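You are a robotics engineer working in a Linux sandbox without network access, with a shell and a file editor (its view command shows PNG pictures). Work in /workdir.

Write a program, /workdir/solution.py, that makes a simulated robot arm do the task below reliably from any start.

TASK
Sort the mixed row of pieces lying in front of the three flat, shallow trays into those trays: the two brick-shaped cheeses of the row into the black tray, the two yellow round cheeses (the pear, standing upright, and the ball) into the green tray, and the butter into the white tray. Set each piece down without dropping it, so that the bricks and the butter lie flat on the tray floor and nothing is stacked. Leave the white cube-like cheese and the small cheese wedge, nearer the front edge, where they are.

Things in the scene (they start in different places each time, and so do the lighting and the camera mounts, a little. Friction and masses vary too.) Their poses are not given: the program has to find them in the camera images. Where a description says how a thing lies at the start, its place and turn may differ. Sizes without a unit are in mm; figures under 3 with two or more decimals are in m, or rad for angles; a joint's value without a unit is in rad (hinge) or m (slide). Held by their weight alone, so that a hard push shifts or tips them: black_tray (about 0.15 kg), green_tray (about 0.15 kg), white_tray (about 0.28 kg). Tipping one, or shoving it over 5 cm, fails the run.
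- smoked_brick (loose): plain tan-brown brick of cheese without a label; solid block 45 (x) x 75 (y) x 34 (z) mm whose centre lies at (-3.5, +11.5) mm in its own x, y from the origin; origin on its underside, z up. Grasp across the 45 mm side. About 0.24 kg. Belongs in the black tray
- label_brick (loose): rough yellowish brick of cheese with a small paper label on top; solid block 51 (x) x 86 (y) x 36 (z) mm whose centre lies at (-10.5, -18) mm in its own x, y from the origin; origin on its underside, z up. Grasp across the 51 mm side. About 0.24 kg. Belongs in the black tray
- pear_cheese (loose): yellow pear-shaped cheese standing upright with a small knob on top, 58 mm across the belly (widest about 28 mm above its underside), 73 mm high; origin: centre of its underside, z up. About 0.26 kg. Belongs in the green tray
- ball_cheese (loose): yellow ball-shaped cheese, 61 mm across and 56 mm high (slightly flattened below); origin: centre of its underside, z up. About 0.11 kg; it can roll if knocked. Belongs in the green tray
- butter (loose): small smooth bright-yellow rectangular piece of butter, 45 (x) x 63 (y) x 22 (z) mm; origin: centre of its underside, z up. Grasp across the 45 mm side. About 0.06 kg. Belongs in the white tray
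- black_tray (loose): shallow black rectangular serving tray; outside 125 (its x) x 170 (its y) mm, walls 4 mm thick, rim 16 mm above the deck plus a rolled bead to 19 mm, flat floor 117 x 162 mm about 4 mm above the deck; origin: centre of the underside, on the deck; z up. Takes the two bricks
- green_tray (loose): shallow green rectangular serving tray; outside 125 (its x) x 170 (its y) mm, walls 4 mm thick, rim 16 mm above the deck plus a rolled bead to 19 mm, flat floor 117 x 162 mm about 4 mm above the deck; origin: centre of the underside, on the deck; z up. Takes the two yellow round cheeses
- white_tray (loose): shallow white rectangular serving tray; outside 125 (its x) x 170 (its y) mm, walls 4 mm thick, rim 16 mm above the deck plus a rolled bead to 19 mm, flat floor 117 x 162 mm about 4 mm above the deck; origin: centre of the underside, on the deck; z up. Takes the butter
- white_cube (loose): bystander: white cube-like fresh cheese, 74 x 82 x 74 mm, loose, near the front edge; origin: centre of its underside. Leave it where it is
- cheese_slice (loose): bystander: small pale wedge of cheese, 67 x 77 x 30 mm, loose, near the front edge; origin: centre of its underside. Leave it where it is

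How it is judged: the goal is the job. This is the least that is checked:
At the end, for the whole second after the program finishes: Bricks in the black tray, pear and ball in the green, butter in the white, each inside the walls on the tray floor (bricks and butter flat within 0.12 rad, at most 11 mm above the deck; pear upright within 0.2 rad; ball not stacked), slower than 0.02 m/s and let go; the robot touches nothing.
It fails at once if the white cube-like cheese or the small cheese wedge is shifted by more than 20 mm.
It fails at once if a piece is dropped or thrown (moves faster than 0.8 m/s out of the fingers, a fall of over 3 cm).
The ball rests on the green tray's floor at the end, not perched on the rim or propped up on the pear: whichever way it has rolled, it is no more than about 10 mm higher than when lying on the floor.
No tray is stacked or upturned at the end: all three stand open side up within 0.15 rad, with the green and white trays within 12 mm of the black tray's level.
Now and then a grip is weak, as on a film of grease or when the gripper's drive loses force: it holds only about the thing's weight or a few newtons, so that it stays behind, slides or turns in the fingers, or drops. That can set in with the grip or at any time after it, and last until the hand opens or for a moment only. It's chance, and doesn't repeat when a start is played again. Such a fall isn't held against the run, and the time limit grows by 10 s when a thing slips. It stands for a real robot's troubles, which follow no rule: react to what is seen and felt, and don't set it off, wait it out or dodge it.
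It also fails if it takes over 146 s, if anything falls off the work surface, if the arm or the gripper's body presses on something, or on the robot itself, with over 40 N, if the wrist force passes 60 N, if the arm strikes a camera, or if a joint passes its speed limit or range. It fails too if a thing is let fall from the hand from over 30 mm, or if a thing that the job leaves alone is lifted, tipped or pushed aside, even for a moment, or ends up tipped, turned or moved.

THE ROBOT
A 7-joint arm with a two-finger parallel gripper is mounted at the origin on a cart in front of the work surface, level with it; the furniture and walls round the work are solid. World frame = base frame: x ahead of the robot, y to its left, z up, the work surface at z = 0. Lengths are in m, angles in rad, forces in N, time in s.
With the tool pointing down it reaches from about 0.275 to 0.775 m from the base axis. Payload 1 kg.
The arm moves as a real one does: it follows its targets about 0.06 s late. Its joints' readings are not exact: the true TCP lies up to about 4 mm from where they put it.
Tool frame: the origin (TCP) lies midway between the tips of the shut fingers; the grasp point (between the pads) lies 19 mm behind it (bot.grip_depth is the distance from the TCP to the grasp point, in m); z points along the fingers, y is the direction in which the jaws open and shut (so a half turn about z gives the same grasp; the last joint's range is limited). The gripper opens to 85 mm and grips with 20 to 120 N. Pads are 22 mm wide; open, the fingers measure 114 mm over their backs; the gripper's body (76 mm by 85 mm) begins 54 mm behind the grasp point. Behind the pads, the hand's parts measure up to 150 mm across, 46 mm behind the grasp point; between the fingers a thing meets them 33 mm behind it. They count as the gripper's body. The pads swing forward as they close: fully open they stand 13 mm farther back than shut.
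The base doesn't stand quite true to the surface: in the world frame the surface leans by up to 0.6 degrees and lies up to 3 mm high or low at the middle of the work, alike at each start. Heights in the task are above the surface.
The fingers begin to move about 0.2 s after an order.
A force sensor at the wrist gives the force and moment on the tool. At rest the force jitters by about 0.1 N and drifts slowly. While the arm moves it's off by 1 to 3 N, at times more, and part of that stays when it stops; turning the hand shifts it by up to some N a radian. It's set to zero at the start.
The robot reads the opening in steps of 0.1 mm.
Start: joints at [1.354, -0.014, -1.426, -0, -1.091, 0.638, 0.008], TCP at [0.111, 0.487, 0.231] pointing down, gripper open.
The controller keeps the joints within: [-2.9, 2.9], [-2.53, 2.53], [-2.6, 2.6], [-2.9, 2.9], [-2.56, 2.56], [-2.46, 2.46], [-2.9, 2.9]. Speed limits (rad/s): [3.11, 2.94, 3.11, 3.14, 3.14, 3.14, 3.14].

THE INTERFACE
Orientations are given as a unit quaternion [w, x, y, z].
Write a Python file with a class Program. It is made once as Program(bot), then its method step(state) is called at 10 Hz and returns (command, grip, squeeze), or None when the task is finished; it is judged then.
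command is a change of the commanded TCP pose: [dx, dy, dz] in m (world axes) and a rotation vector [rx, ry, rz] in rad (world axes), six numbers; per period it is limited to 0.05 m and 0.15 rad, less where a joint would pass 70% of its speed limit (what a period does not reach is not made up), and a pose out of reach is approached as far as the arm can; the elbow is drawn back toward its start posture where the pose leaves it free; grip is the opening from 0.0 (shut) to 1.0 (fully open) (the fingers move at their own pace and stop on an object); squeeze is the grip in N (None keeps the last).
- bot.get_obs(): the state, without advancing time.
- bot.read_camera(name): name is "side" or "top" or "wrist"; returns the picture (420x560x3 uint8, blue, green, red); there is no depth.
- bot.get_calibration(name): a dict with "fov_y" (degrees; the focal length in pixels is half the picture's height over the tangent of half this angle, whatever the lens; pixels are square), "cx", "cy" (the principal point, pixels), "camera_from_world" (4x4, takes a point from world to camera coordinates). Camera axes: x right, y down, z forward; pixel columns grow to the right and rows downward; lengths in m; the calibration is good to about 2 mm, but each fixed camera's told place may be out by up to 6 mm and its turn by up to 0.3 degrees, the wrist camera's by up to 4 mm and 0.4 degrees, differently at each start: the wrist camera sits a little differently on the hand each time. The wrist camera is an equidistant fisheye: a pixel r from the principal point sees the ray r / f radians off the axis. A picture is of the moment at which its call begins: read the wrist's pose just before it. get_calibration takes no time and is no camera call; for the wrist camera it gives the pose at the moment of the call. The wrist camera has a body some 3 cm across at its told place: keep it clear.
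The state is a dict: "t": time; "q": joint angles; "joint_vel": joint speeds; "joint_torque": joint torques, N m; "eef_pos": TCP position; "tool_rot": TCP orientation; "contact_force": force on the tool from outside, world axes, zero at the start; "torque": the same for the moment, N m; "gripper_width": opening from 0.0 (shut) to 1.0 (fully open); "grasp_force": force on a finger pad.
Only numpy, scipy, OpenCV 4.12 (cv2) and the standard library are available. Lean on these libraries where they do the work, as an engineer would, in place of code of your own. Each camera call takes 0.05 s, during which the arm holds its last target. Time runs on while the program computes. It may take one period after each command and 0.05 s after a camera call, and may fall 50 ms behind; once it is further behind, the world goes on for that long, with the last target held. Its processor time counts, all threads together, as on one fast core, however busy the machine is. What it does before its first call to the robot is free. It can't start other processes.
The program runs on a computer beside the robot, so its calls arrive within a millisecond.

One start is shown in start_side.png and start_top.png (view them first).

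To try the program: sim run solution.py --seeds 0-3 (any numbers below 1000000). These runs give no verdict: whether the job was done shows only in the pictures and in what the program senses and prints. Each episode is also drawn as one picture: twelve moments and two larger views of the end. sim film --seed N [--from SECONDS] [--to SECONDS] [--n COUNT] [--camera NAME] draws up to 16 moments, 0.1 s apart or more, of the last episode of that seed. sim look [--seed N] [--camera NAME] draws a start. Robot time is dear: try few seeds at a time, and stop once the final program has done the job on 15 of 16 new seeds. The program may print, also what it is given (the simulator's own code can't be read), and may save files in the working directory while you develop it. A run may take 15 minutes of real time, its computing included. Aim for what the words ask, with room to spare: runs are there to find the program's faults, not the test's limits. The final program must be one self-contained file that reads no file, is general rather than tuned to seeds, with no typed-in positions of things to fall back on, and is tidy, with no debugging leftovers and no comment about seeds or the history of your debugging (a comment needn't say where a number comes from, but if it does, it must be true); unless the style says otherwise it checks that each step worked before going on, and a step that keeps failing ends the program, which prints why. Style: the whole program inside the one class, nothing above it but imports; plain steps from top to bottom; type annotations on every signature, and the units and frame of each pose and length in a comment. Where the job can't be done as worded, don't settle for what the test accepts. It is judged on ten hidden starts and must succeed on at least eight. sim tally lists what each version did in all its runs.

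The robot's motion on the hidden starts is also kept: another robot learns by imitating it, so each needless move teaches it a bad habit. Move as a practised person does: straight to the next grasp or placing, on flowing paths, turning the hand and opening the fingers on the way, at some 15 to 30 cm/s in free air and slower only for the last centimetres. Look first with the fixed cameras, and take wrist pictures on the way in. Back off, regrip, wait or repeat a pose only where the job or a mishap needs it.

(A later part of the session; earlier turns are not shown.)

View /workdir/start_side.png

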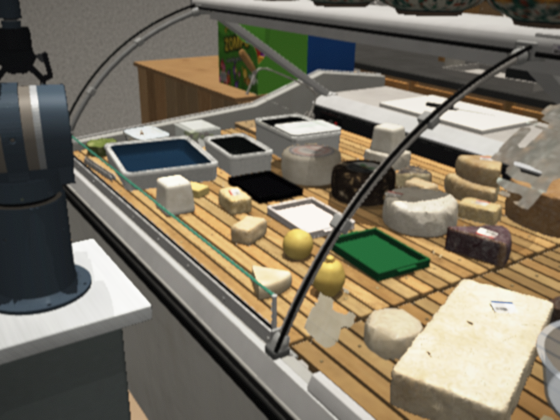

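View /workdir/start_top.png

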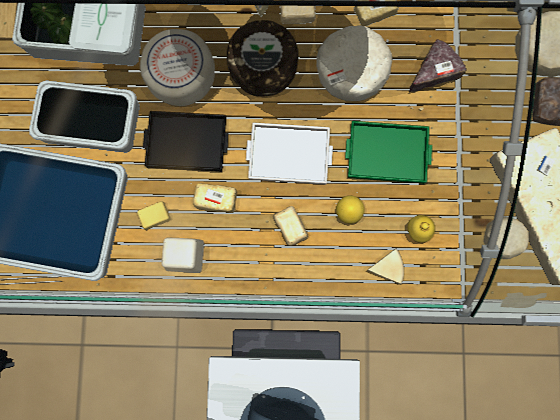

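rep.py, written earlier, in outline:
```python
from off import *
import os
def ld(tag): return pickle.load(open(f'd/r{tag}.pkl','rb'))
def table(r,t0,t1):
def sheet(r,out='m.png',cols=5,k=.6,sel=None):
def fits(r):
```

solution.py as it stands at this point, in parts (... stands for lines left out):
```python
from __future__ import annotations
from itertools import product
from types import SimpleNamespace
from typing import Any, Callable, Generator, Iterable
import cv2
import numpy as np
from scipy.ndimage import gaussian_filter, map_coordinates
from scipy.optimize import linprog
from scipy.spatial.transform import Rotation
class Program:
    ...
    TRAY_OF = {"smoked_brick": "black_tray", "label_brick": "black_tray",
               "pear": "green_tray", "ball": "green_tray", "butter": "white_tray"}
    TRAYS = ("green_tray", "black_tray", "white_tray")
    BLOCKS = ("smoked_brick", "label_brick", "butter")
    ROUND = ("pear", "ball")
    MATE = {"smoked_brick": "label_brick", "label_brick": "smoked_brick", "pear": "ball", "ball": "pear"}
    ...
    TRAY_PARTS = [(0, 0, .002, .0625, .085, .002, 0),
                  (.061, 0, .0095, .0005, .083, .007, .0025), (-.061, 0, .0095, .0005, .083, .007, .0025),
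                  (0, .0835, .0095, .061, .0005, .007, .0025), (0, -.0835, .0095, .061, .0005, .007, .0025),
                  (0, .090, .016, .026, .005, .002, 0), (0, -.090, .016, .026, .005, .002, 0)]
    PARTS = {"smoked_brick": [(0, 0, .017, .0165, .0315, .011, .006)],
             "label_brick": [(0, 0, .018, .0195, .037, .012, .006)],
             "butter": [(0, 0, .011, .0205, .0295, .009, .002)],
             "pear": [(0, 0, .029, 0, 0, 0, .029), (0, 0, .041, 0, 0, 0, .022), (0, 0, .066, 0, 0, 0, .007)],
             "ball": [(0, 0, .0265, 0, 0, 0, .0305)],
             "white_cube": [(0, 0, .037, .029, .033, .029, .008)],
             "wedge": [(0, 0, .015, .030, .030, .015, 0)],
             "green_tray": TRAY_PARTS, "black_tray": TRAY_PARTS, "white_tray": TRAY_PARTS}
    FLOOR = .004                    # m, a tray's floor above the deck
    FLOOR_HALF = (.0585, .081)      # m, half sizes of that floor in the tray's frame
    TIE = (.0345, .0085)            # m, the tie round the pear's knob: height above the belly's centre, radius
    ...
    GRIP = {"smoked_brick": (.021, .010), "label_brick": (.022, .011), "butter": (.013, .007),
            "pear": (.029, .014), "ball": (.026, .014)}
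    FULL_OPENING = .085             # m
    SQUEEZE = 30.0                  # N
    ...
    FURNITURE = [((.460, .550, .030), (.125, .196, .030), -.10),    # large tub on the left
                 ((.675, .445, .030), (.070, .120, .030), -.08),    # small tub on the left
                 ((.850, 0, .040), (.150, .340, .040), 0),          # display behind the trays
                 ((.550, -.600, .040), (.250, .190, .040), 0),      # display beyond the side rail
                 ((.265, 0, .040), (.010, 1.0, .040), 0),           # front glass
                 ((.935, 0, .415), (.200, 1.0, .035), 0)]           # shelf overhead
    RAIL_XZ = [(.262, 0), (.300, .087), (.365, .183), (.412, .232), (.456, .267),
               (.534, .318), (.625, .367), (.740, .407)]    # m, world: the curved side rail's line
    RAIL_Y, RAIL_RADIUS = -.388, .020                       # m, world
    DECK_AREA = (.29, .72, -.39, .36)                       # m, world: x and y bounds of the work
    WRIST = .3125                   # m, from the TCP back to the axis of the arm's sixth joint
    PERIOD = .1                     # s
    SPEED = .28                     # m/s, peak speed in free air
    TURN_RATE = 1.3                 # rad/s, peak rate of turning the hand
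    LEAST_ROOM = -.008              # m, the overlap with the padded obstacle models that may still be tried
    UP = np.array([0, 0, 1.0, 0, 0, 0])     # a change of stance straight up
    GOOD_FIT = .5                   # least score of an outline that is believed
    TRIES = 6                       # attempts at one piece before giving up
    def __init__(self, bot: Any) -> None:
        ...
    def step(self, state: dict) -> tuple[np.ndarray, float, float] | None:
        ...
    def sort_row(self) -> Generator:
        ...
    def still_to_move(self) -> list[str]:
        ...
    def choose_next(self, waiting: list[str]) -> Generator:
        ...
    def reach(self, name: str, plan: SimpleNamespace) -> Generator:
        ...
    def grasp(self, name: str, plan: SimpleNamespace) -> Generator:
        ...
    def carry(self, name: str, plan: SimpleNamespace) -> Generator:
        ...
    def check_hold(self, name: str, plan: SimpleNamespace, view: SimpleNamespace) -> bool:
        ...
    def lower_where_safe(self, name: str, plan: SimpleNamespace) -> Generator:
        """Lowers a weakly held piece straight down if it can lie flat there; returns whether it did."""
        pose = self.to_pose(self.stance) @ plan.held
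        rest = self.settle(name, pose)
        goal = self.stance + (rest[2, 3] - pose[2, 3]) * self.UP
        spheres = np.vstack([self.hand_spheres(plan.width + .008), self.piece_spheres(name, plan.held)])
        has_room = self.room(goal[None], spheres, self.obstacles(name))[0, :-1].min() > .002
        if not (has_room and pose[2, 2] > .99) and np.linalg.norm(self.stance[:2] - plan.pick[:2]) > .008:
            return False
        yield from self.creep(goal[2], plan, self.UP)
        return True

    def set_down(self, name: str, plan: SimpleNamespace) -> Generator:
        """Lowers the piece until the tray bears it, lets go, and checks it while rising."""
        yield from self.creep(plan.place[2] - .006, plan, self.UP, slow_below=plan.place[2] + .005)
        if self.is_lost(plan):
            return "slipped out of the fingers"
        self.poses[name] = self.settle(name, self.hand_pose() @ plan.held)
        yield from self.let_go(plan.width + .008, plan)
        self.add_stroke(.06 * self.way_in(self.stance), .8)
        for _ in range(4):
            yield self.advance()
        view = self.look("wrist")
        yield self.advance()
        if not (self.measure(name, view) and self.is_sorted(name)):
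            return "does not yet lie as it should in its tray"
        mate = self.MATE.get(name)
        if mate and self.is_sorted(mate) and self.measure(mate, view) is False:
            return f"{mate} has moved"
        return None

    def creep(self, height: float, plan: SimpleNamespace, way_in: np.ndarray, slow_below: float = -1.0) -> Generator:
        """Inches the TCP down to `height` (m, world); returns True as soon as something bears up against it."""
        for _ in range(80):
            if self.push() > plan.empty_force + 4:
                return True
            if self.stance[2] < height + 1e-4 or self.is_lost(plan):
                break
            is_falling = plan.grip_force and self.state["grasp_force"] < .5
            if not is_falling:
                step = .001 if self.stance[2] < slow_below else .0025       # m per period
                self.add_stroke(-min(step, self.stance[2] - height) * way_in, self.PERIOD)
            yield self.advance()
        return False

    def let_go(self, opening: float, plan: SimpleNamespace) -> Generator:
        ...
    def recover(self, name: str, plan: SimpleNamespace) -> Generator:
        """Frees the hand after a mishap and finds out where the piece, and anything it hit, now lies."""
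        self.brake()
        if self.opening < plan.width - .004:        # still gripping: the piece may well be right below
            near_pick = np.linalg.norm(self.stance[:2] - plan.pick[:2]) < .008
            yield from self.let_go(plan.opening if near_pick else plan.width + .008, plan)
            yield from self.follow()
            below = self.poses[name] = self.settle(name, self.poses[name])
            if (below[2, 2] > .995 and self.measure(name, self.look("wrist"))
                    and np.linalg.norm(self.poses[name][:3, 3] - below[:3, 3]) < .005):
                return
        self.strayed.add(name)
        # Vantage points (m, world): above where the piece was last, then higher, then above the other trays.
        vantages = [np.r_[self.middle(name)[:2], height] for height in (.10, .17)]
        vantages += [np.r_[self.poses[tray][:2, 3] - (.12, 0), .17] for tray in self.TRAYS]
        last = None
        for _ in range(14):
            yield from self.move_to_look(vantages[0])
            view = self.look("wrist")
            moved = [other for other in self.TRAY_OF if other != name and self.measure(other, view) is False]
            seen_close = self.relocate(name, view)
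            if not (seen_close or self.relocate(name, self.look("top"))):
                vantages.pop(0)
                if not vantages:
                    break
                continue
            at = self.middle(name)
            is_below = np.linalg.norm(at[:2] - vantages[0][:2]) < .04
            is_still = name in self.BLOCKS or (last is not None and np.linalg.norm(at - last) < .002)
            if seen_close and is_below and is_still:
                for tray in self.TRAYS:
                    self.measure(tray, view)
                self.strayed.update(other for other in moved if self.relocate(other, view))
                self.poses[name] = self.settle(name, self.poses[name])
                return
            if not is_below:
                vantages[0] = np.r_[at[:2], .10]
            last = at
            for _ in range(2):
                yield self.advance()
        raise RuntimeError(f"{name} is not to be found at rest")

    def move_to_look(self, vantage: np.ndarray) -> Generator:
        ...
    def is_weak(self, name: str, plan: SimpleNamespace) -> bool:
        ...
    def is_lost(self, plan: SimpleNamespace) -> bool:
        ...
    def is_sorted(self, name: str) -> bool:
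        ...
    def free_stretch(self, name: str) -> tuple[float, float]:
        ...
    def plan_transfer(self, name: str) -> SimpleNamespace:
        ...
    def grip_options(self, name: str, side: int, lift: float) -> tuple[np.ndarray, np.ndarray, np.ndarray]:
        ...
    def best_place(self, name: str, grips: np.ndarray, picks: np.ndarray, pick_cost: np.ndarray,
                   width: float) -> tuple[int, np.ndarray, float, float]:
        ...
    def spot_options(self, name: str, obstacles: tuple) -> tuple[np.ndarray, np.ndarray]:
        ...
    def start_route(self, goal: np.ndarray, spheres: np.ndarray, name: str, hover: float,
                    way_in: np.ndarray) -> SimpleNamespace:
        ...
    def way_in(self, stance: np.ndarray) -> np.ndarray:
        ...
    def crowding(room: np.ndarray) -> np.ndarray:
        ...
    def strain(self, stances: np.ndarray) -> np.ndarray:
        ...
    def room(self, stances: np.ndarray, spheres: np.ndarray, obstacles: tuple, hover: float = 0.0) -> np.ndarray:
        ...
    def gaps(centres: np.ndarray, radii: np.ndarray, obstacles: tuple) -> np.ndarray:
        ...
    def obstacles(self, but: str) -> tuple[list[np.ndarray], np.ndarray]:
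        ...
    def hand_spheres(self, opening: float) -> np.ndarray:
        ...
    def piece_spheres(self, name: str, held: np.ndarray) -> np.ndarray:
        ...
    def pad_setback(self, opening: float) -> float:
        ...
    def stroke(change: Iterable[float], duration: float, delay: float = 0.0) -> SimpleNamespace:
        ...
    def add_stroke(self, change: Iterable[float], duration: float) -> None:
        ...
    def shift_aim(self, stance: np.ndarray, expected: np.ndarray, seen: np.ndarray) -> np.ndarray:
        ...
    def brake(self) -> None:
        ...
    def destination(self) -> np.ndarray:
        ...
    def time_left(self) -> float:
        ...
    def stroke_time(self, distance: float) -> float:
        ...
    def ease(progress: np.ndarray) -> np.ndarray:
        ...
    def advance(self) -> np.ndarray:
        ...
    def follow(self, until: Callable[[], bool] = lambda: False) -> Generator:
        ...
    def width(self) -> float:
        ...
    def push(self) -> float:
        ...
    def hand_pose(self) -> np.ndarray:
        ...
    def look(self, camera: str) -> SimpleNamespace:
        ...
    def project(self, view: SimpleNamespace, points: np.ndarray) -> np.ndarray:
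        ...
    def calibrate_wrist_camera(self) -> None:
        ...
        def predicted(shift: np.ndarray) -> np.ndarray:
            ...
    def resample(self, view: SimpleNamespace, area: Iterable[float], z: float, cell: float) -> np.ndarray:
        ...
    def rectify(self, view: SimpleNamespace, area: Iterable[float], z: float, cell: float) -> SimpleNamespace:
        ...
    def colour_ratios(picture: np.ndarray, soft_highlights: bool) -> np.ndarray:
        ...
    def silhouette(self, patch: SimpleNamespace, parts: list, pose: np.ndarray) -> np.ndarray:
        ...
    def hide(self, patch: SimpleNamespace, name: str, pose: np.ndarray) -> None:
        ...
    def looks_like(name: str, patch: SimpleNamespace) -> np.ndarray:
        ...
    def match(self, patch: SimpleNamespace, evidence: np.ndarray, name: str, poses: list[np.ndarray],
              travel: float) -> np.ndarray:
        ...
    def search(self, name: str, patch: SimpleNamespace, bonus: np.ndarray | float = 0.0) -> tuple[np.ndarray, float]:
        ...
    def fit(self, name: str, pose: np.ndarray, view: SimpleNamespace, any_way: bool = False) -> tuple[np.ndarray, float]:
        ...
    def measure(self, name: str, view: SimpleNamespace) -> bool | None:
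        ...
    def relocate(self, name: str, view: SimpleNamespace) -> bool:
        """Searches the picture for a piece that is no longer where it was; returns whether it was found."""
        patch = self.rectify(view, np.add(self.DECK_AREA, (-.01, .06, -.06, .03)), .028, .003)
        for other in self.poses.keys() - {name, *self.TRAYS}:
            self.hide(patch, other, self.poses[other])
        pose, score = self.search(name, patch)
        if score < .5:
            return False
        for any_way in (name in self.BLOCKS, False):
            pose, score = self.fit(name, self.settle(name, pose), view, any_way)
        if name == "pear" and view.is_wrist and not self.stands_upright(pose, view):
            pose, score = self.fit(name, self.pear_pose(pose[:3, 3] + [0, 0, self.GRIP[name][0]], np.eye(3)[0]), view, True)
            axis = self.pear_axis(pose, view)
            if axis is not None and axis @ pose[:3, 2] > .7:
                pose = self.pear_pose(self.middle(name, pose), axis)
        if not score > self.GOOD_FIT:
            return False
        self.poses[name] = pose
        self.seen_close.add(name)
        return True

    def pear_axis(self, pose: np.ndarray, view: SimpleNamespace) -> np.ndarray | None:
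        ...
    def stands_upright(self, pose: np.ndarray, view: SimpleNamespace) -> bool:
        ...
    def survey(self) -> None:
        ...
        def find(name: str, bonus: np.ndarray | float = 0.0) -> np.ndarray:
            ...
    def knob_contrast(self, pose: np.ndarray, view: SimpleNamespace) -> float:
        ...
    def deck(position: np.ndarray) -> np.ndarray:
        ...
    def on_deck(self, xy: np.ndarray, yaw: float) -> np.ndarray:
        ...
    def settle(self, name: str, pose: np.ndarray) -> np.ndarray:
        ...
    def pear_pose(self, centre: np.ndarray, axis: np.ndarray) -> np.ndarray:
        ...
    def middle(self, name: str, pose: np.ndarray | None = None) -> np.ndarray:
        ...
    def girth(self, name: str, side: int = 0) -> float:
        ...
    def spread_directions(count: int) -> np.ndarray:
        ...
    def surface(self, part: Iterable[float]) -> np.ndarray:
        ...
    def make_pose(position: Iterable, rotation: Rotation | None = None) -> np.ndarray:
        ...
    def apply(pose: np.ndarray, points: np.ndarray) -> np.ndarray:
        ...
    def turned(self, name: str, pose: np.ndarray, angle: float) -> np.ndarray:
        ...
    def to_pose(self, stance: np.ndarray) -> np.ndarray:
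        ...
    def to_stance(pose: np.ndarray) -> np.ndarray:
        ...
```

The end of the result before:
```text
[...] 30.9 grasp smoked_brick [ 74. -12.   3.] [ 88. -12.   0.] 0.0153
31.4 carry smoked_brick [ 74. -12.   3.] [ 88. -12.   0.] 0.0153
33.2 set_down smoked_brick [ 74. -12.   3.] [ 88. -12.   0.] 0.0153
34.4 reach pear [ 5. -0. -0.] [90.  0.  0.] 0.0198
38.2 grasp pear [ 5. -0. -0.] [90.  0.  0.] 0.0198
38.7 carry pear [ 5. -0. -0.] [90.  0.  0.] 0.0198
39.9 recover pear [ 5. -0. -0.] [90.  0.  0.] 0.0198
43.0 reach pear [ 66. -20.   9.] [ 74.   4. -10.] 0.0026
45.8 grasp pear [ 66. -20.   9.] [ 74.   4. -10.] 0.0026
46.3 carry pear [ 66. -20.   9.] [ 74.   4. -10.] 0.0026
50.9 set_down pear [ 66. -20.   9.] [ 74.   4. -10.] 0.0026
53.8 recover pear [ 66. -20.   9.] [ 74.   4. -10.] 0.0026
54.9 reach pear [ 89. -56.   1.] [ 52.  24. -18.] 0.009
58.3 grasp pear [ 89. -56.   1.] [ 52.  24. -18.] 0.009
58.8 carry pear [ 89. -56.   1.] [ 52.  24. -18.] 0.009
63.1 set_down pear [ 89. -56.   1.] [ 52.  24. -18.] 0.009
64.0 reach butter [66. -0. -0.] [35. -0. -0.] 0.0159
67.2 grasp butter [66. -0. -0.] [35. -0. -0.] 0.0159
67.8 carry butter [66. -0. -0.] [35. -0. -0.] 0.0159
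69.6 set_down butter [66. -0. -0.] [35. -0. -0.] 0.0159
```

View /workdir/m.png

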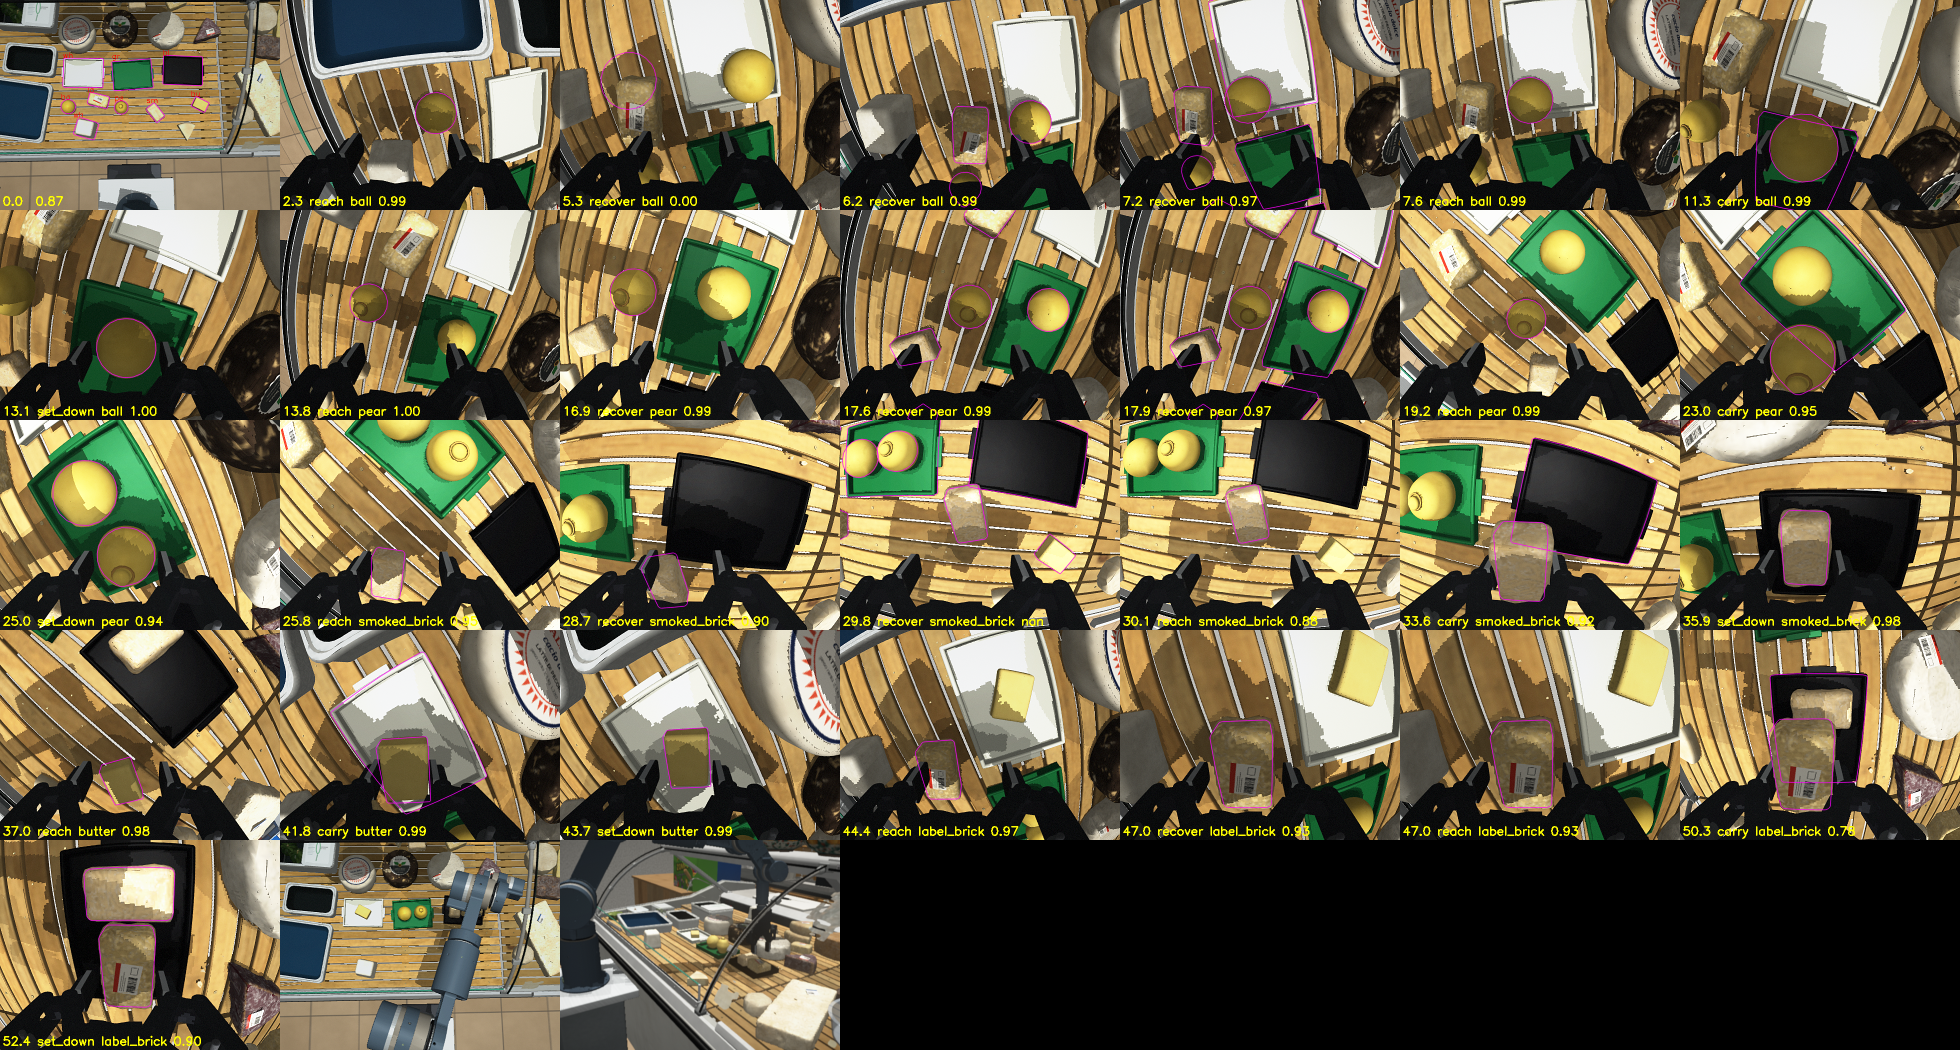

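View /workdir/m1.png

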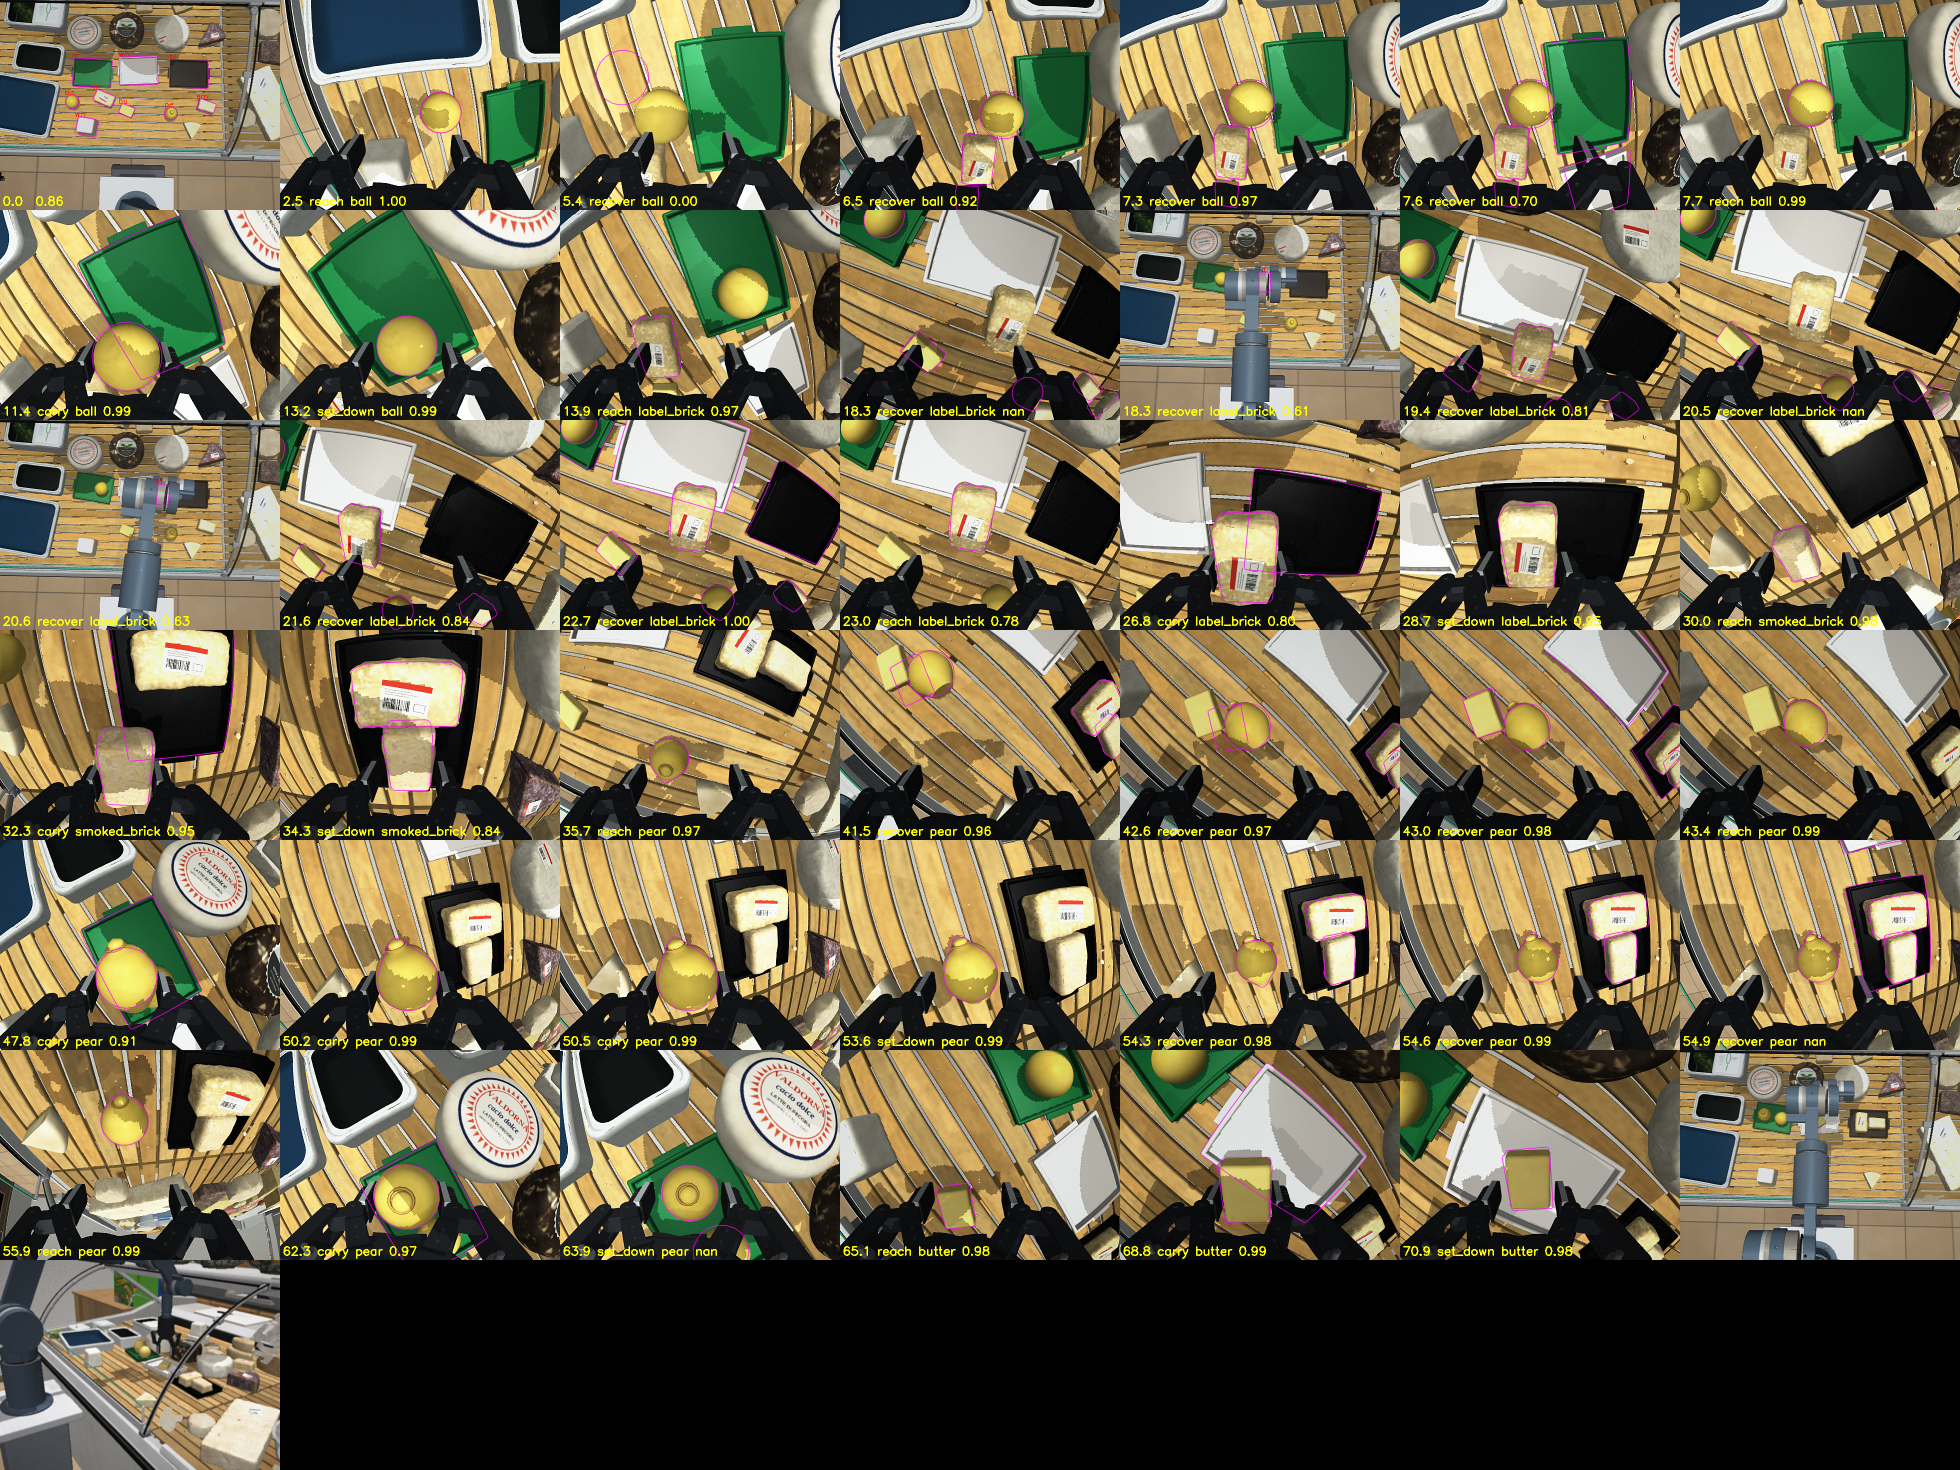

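```bash
cd /workdir && export OMP_NUM_THREADS=1 && cat > grips.py <<'E'
from rep import *
import glob
fs=sorted(glob.glob('d/r*.pkl'),key=os.path.getmtime)
if len(sys.argv)>1: fs=['d/r%s.pkl'%t for t in sys.argv[1:]]
for f in fs:
    try: r=pickle.load(open(f,'rb'))
    except Exception as e: continue
    if 'E' not in r: continue
    E=r['E']
    for i,e in enumerate(E):
        if e[1]=='carry':
            t1=E[i+1][0] if i+1<len(E) else 1e9
            L=[l['st'] for l in r['L'] if e[0]<=l['st']['t']<=t1]
            g=np.array([s['grasp_force'] for s in L]); w=np.array([s['gripper_width']*85 for s in L])
            dz=np.nan
            if i+1<len(E) and E[i+1][1]=='set_down':
                t2=E[i+2][0] if i+2<len(E) else 1e9
                S=[l['st'] for l in r['L'] if t1<=l['st']['t']<=t2]
                dz=(min(s['eef_pos'][2] for s in S)-e[3][0].place[2])*1e3; fz=max(s['contact_force'][2] for s in S)
            else: fz=np.nan
            print(f[3:11],'%5.1f'%e[0],e[2].ljust(13),'gf %.0f min %.0f max %.0f end %.0f'%(g[0],g.min(),g.max(),g[-1]),'w %.1f→%.1f'%(w[0],w[-1]),'dz %.1f F %.0f'%(dz,fz), 'lean',np.degrees(e[3][0].pick[4:]).round())
E
python3 grips.py | sort -k3,3 -s
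```

```text
98074245   8.9 ball          gf 29 min 29 max 32 end 32 w 56.9→56.8 dz 0.1 F 10 lean [ 0. -0.]
88686308  16.8 ball          gf 29 min 29 max 32 end 32 w 57.4→57.3 dz 0.6 F 10 lean [-12.  -3.]
05910980  10.6 ball          gf 29 min 29 max 32 end 32 w 58.4→58.3 dz 0.5 F 12 lean [-0.  0.]
04528017   3.9 ball          gf 29 min 29 max 32 end 32 w 57.8→57.6 dz 0.0 F 11 lean [-0. -0.]
73765098   3.8 ball          gf 31 min 31 max 32 end 32 w 56.8→56.8 dz 0.2 F 11 lean [-0. -0.]
30501938   3.8 ball          gf 29 min 29 max 32 end 32 w 57.5→57.3 dz 0.3 F 11 lean [-0. -0.]
26113211  14.9 ball          gf 28 min 28 max 32 end 32 w 57.8→57.5 dz 0.4 F 14 lean [0. 0.]
47285382   3.9 ball          gf 30 min 0 max 32 end 0 w 57.3→50.2 dz nan F nan lean [-0. -0.]
47285382  15.3 ball          gf 29 min 29 max 37 end 37 w 57.9→57.8 dz 12.5 F 63 lean [-0. -0.]
65820169  22.4 ball          gf 28 min 28 max 32 end 32 w 58.2→57.9 dz 0.4 F 15 lean [-0. -0.]
40861385  10.7 ball          gf 30 min 30 max 36 end 36 w 56.6→56.4 dz 2.6 F 6 lean [-0. -0.]
33333312   3.8 ball          gf 29 min 0 max 32 end 0 w 57.4→50.3 dz nan F nan lean [-0. -0.]
33333312  10.5 ball          gf 32 min 32 max 32 end 32 w 57.9→57.9 dz 2.5 F 12 lean [ 0. -0.]
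44609993   4.0 ball          gf 28 min 0 max 32 end 11 w 57.5→50.5 dz nan F nan lean [-0. -0.]
44609993  10.7 ball          gf 32 min 32 max 37 end 37 w 57.5→56.9 dz 3.4 F 18 lean [-0. -0.]
98074245   3.7 butter        gf 33 min 31 max 33 end 31 w 44.3→44.3 dz 0.1 F 16 lean [ 0. -0.]
88686308  32.7 butter        gf 31 min 30 max 31 end 31 w 44.4→44.4 dz 0.5 F 16 lean [-0.  0.]
05910980  31.8 butter        gf 28 min 27 max 30 end 30 w 45.6→45.3 dz 2.0 F 12 lean [2. 4.]
04528017  17.6 butter        gf 30 min 29 max 30 end 30 w 44.8→44.7 dz 1.6 F 13 lean [0. 4.]
73765098  16.5 butter        gf 33 min 31 max 33 end 31 w 44.3→44.3 dz 0.1 F 17 lean [-0. -0.]
30501938  30.3 butter        gf 33 min 31 max 33 end 31 w 44.3→44.3 dz 0.3 F 18 lean [ 0. -0.]
26113211  26.0 butter        gf 32 min 0 max 32 end 0 w 44.4→37.2 dz nan F nan lean [-5. -4.]
26113211  31.8 butter        gf 29 min 29 max 31 end 31 w 43.8→43.5 dz 3.5 F 6 lean [ 5. -8.]
47285382  26.1 butter        gf 34 min 32 max 34 end 32 w 44.3→44.2 dz 0.2 F 19 lean [-6.  2.]
65820169  27.7 butter        gf 30 min 30 max 30 end 30 w 44.7→44.6 dz 0.2 F 15 lean [ 0. -0.]
40861385  30.6 butter        gf 31 min 31 max 31 end 31 w 44.3→44.2 dz -0.4 F 14 lean [-22.  10.]
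33333312  38.3 butter        gf 31 min 30 max 31 end 30 w 44.7→44.6 dz 1.9 F 12 lean [-2. -3.]
44609993  67.8 butter        gf 31 min 31 max 31 end 31 w 44.3→44.3 dz -1.5 F 15 lean [-0. -0.]
98074245  30.3 label_brick   gf 34 min 32 max 34 end 32 w 50.3→50.3 dz 0.2 F 13 lean [-10.   6.]
88686308   3.7 label_brick   gf 32 min 31 max 32 end 32 w 50.7→50.7 dz 0.1 F 13 lean [ 0. -0.]
05910980   3.6 label_brick   gf 31 min 31 max 31 end 31 w 51.1→51.0 dz -0.2 F 11 lean [-0. -0.]
04528017  23.7 label_brick   gf 28 min 28 max 31 end 31 w 52.6→52.3 dz 3.8 F 14 lean [-1. -8.]
73765098  33.9 label_brick   gf 30 min 29 max 31 end 31 w 50.8→50.7 dz 0.4 F 13 lean [-0.  0.]
30501938  10.1 label_brick   gf 34 min 8 max 34 end 12 w 50.5→50.7 dz nan F nan lean [12.  1.]
30501938  36.8 label_brick   gf 31 min 30 max 31 end 31 w 50.8→50.7 dz 0.6 F 10 lean [24. -0.]
26113211  37.0 label_brick   gf 29 min 29 max 31 end 31 w 50.7→50.5 dz 1.5 F 9 lean [-25.   2.]
47285382   8.8 label_brick   gf 34 min 32 max 34 end 32 w 50.5→50.5 dz 0.7 F 15 lean [ 0. -0.]
65820169  11.0 label_brick   gf 31 min 30 max 40 end 40 w 50.8→50.2 dz 4.3 F 9 lean [-6.  1.]
40861385  22.4 label_brick   gf 31 min 29 max 39 end 39 w 52.5→50.2 dz 2.5 F 10 lean [-8. -1.]
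33333312  45.8 label_brick   gf 32 min 22 max 48 end 48 w 50.6→50.1 dz nan F nan lean [-6.  2.]
33333312  48.0 label_brick   gf 32 min 32 max 32 end 32 w 50.6→50.6 dz 0.6 F 12 lean [-6.  1.]
44609993  15.3 label_brick   gf 34 min 0 max 34 end 2 w 50.5→43.3 dz nan F nan lean [-0. -0.]
44609993  25.9 label_brick   gf 32 min 32 max 32 end 32 w 50.6→50.6 dz -0.2 F 7 lean [  3. -12.]
98074245  22.4 pear          gf 28 min 28 max 33 end 32 w 56.1→55.9 dz 0.4 F 8 lean [-6. 10.]
88686308  10.0 pear          gf 28 min 28 max 32 end 32 w 55.9→55.6 dz 0.5 F 8 lean [-0. -0.]
05910980  22.8 pear          gf 27 min 10 max 31 end 30 w 54.8→53.3 dz nan F nan lean [-5.  3.]
05910980  24.7 pear          gf 32 min 32 max 32 end 32 w 54.6→54.4 dz 0.0 F 13 lean [-5.  3.]
04528017  31.4 pear          gf 29 min 29 max 32 end 32 w 55.0→54.7 dz 0.4 F 10 lean [-0.  0.]
73765098  10.0 pear          gf 28 min 28 max 32 end 32 w 55.1→55.0 dz 0.6 F 11 lean [-0. -0.]
30501938  14.2 pear          gf 27 min 27 max 32 end 32 w 55.0→54.7 dz 0.9 F 8 lean [-0. -0.]
26113211  20.4 pear          gf 29 min 0 max 32 end 0 w 56.1→49.0 dz nan F nan lean [-0.  0.]
47285382  20.6 pear          gf 29 min 0 max 32 end 0 w 54.7→47.6 dz nan F nan lean [-10.   6.]
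65820169  16.4 pear          gf 30 min 30 max 32 end 32 w 55.1→55.0 dz 0.4 F 13 lean [-6. -0.]
40861385  17.1 pear          gf 29 min 29 max 32 end 32 w 55.0→54.8 dz 0.2 F 10 lean [-8.  8.]
33333312  15.4 pear          gf 27 min 0 max 32 end 0 w 54.8→47.8 dz nan F nan lean [ 0. -0.]
33333312  22.2 pear          gf 32 min 32 max 32 end 32 w 54.8→54.8 dz -0.7 F 13 lean [-0. -0.]
44609993  38.7 pear          gf 32 min 0 max 32 end 0 w 56.0→48.9 dz nan F nan lean [-0. -0.]
44609993  46.3 pear          gf 32 min 32 max 32 end 32 w 54.2→54.2 dz -1.7 F 10 lean [-20.   9.]
44609993  58.8 pear          gf 32 min 32 max 33 end 33 w 55.9→55.9 dz 4.1 F 10 lean [-56.   1.]
98074245  16.6 smoked_brick  gf 34 min 31 max 34 end 31 w 44.9→44.9 dz 0.6 F 15 lean [-0. -0.]
88686308  26.4 smoked_brick  gf 33 min 31 max 33 end 31 w 44.9→44.9 dz 0.4 F 16 lean [-0.  0.]
05910980  16.8 smoked_brick  gf 30 min 30 max 31 end 30 w 45.6→45.5 dz 0.3 F 12 lean [-6. -2.]
04528017  11.4 smoked_brick  gf 33 min 31 max 33 end 31 w 44.9→44.9 dz 0.6 F 13 lean [-0.  0.]
73765098  23.6 smoked_brick  gf 34 min 7 max 34 end 12 w 44.9→45.2 dz nan F nan lean [-6. -2.]
73765098  25.8 smoked_brick  gf 30 min 30 max 41 end 41 w 47.2→44.8 dz 0.9 F 5 lean [-6. -1.]
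30501938  21.6 smoked_brick  gf 32 min 13 max 36 end 22 w 45.1→45.1 dz nan F nan lean [-0. -0.]
30501938  23.8 smoked_brick  gf 31 min 31 max 31 end 31 w 45.1→45.1 dz 0.9 F 15 lean [-0. -0.]
26113211   3.9 smoked_brick  gf 29 min 0 max 30 end 0 w 46.5→39.3 dz nan F nan lean [ 0. -0.]
26113211   8.8 smoked_brick  gf 38 min 36 max 38 end 36 w 74.3→74.3 dz -0.2 F 13 lean [-0.  0.]
47285382  31.9 smoked_brick  gf 31 min 0 max 31 end 0 w 45.1→37.9 dz nan F nan lean [ 0. -0.]
47285382  35.9 smoked_brick  gf 32 min 31 max 32 end 31 w 45.1→45.1 dz 0.3 F 12 lean [-0. -0.]
65820169   3.9 smoked_brick  gf 31 min 31 max 31 end 31 w 45.2→45.2 dz -0.3 F 13 lean [-0. -0.]
40861385   3.9 smoked_brick  gf 32 min 31 max 32 end 31 w 45.2→45.2 dz 0.2 F 13 lean [ 0. -0.]
33333312  27.2 smoked_brick  gf 31 min 0 max 31 end 0 w 45.1→37.9 dz nan F nan lean [-0. -0.]
33333312  32.9 smoked_brick  gf 33 min 33 max 33 end 33 w 45.3→45.3 dz -2.8 F 12 lean [-0. -0.]
44609993  31.4 smoked_brick  gf 33 min 31 max 33 end 31 w 44.9→44.9 dz 0.4 F 15 lean [-12.   3.]
```

```bash
cd /workdir && export OMP_NUM_THREADS=1 && cat > t8.py <<'E'
from rep import *
r=ld('44609993'); p=Program(None); ims=[]
p.poses=dict(r['V'][1].poses); p.rectify(r['V'][0],p.DECK_AREA,0,.005); p.rectify(r['V'][1],p.DECK_AREA,0,.005)
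for v in r['V']:
    if v.ph=='recover label_brick':
        p.poses=dict(v.poses); name='label_brick'
        patch = p.rectify(v, np.add(p.DECK_AREA, (-.01, .06, -.06, .03)), .028, .003)
        for o in p.poses.keys() - {name, *p.TRAYS}: p.hide(patch,o,p.poses[o])
        pose,sc=p.search(name,patch); print(v.t,v.is_wrist,pose[:3,3].round(3),sc, p.relocate(name,v), p.poses[name][:3,3].round(3))
        m=p.looks_like(name,patch)&patch.visible
        b=np.clip(patch.bluer*200,0,255).astype(np.uint8)
        ims.append(np.hstack([patch.colour.astype(np.uint8),np.dstack([m*255]*3).astype(np.uint8),cv2.applyColorMap(b,cv2.COLORMAP_JET)]))
cv2.imwrite('m.png',cv2.resize(np.vstack(ims),None,fx=1.5,fy=1.5))
E
python3 t8.py
```

View /workdir/m.png

```text
18.2917 True [ 0.427 -0.417  0.001] 1.025214433670044 False [0.549 0.003 0.015]
18.3417 False [ 0.643 -0.027  0.003] 1.1975971460342407 True [ 0.613 -0.027  0.007]
19.4417 True [ 0.547 -0.051  0.003] 0.9436022043228149 True [ 0.553 -0.05   0.016]
20.4583 True [ 0.439 -0.435  0.001] 0.9125044941902161 False [ 0.553 -0.05   0.016]
20.5667 False [ 0.64  -0.111  0.003] 1.1526073217391968 True [ 0.599 -0.107  0.021]
21.6167 True [ 0.559 -0.051  0.003] 0.8545420169830322 True [ 0.554 -0.051  0.016]
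22.7333 True [ 0.439 -0.435  0.001] 0.9207774996757507 False [ 0.553 -0.051  0.016]
```

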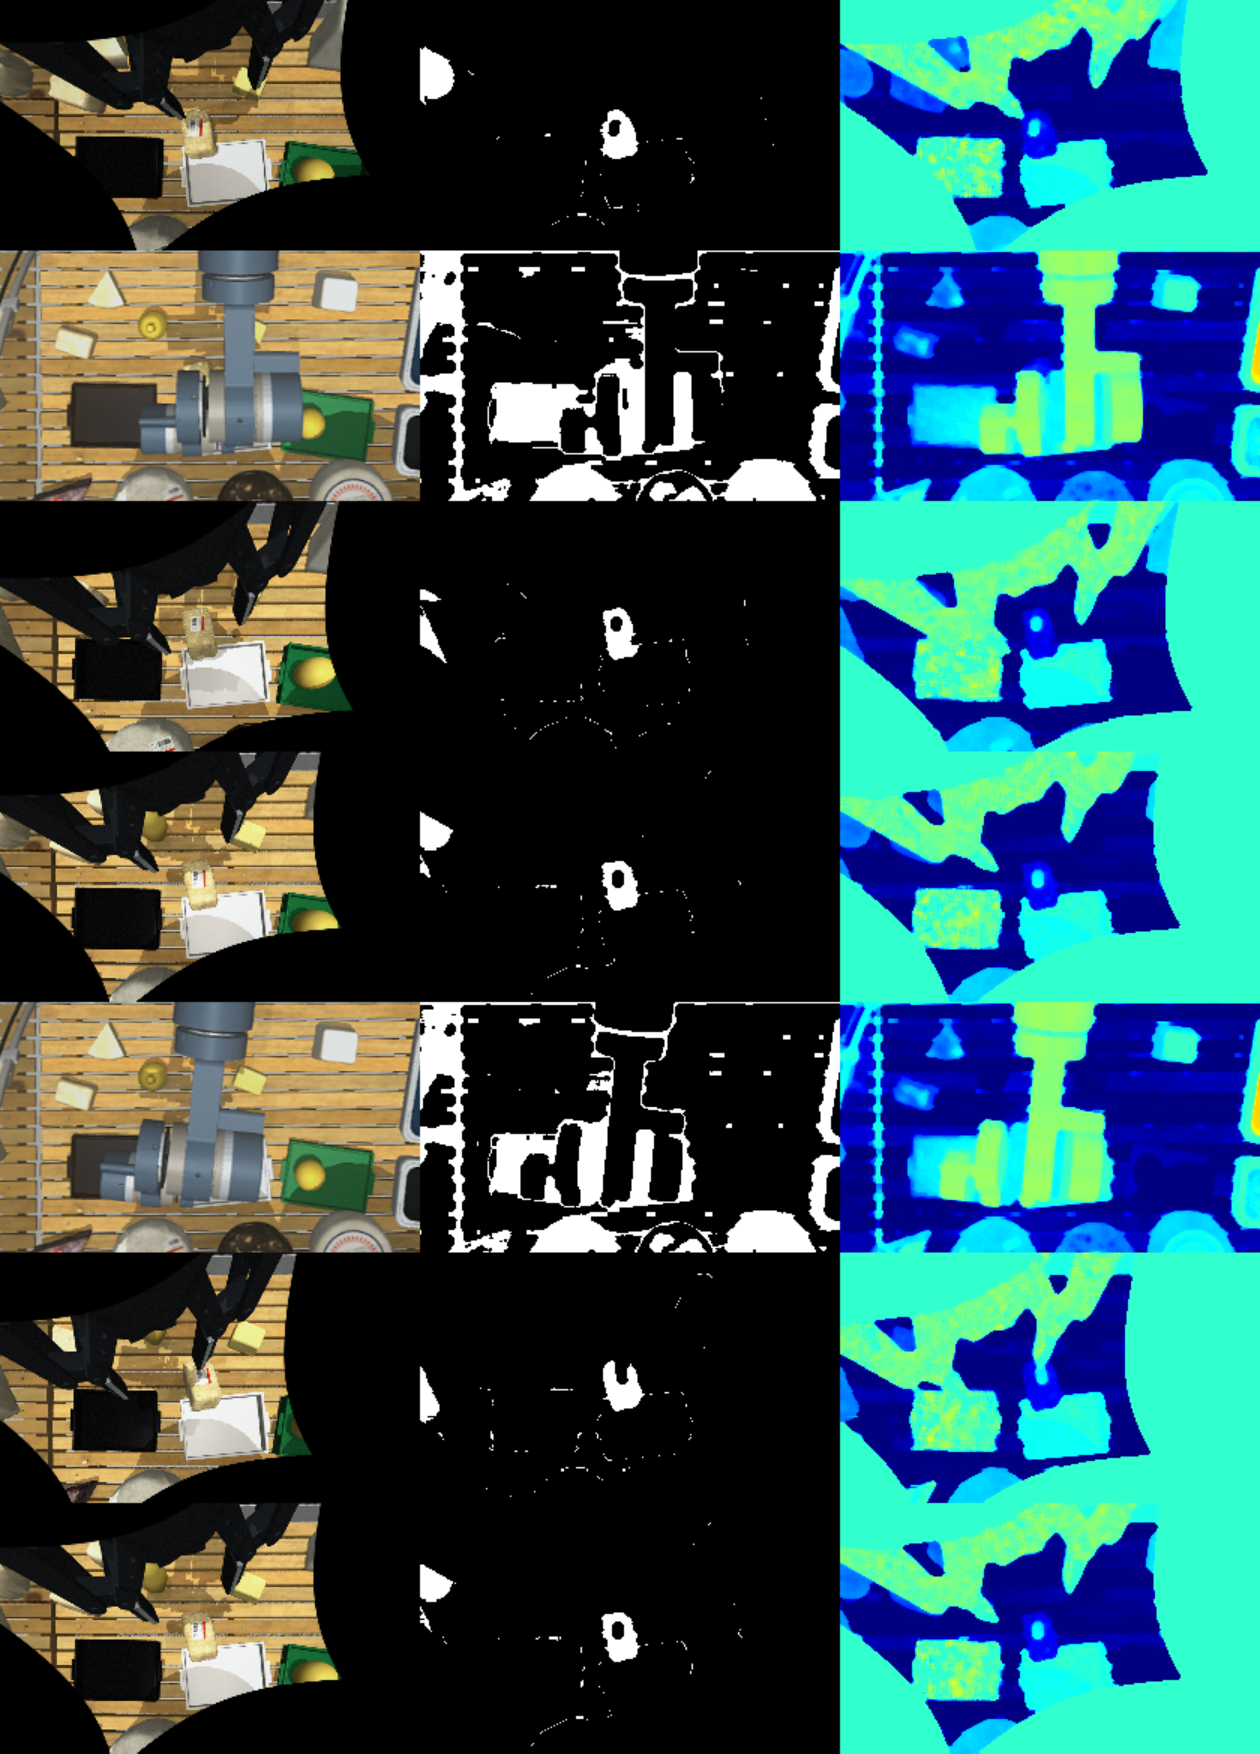

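```bash
cd /workdir && export OMP_NUM_THREADS=1 && python3 - <<'E'
s=open('solution.py').read()
def rep(a,b):
    global s
    assert s.count(a)==1,a
    s=s.replace(a,b)
rep('''        patch = self.rectify(view, np.add(self.DECK_AREA, (-.01, .06, -.06, .03)), .028, .003)
''','''        area = np.add(self.DECK_AREA, (-.01, .06, -.06, .03))
        if name in self.BLOCKS:     # they do not roll far
            area = np.repeat(self.middle(name)[:2], 2) + (-.14, .14, -.14, .14)
        patch = self.rectify(view, area, .028, .003)
''')
rep('''            if not (seen_close or self.relocate(name, self.look("top"))):''','''            if not (seen_close or (name in self.ROUND and self.relocate(name, self.look("top")))):''')
rep('''plan, self.UP, slow_below=plan.place[2] + .005)''','''plan, self.UP)''')
rep('''way_in: np.ndarray, slow_below: float = -1.0) -> Generator:''','''way_in: np.ndarray) -> Generator:''')
rep('''                step = .001 if self.stance[2] < slow_below else .0025       # m per period
                self.add_stroke(-min(step, self.stance[2] - height) * way_in, self.PERIOD)
''','''                left = self.stance[2] - height
                self.add_stroke(-min(np.clip(.06 * left, .001, .003), left) * way_in, self.PERIOD)
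''')
open('solution.py','w').write(s)
E
python3 t8.py; (cat solution.py wrap.txt; echo "SALT=0; WHO=lambda g:['pear',g.choice(['smoked_brick','label_brick']),g.choice(['ball','butter'])]"; cat drop.txt) > dev.py; sim run dev.py --seeds 8-9 | grep -v drawn;  sim run dev.py --seeds 12-13 | grep -v drawn
```

```text
18.2917 True [ 0.427 -0.417  0.001] 1.025214433670044 True [ 0.554 -0.051  0.016]
18.3417 False [ 0.643 -0.027  0.003] 1.1975971460342407 True [ 0.612 -0.027  0.007]
19.4417 True [ 0.547 -0.051  0.003] 0.9436022043228149 True [ 0.553 -0.05   0.016]
20.4583 True [ 0.439 -0.435  0.001] 0.9125044941902161 True [ 0.554 -0.05   0.016]
20.5667 False [ 0.64  -0.111  0.003] 1.1526073217391968 True [ 0.602 -0.1    0.014]
21.6167 True [ 0.559 -0.051  0.003] 0.8545420169830322 True [ 0.554 -0.05   0.016]
22.7333 True [ 0.439 -0.435  0.001] 0.9207774996757507 True [ 0.554 -0.051  0.016]
seed 8: ran (47.77 s, 0.92 s of it while the program computed)
  peaks (forces smoothed over 0.04 s; joint_speed as a share of its limit): {'wrist_N': 24.74, 'joint_speed': 0.48}
  printed:
    tag 47285382
    drops {'pear': 0.8508977686917145, np.str_('smoked_brick'): 0.19165168077731032, np.str_('ball'): 0.37551529868428}
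    4.9 forced drop ball
    5.4 s, ball: slipped out of the fingers
    9.2 forced drop smoked_brick
    9.7 s, smoked_brick: slipped out of the fingers
    31.2 forced drop pear
    31.7 s, pear: slipped out of the fingers
    Stopped at 46.3 s: no room for the hand to move pear
seed 9: ran (62.43 s, 0.78 s of it while the program computed)
  peaks (forces smoothed over 0.04 s; joint_speed as a share of its limit): {'wrist_N': 22.34, 'joint_speed': 0.51}
  printed:
    tag 26113211
    drops {'pear': 0.16870863124572244, np.str_('smoked_brick'): 0.24093975742535745, np.str_('butter'): 0.7067384162479746}
    4.8 forced drop smoked_brick
    5.3 s, smoked_brick: slipped out of the fingers
    30.1 forced drop pear
    30.6 s, pear: slipped out of the fingers
    45.2 forced drop butter
    45.7 s, butter: slipped out of the fingers
    All five pieces are in their trays after 61.0 s
2 run
seed 12: ran (65.16 s, 0.96 s of it while the program computed)
  peaks (forces smoothed over 0.04 s; joint_speed as a share of its limit): {'wrist_N': 25.73, 'joint_speed': 0.45}
  printed:
    tag 47479450
    drops {'pear': 0.6384003900131211, np.str_('smoked_brick'): 0.8262751869602879, np.str_('ball'): 0.8967588231064393}
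    5.2 forced drop ball
    5.7 s, ball: slipped out of the fingers
    25.7 forced drop smoked_brick
    26.2 s, smoked_brick: slipped out of the fingers
    50.5 forced drop pear
    51.0 s, pear: slipped out of the fingers
    All five pieces are in their trays after 63.7 s
seed 13: ran (65.61 s, 0.96 s of it while the program computed)
  peaks (forces smoothed over 0.04 s; joint_speed as a share of its limit): {'wrist_N': 24.57, 'joint_speed': 0.55}
  printed:
    tag 43181608
    drops {'pear': 0.7814266837246452, np.str_('label_brick'): 0.45223781825289244, np.str_('ball'): 0.5478108080438647}
    5.2 forced drop pear
    5.7 s, pear: slipped out of the fingers
    22.8 forced drop label_brick
    23.3 s, label_brick: slipped out of the fingers
    37.6 forced drop ball
    38.1 s, ball: slipped out of the fingers
    All five pieces are in their trays after 64.2 s
2 run
```

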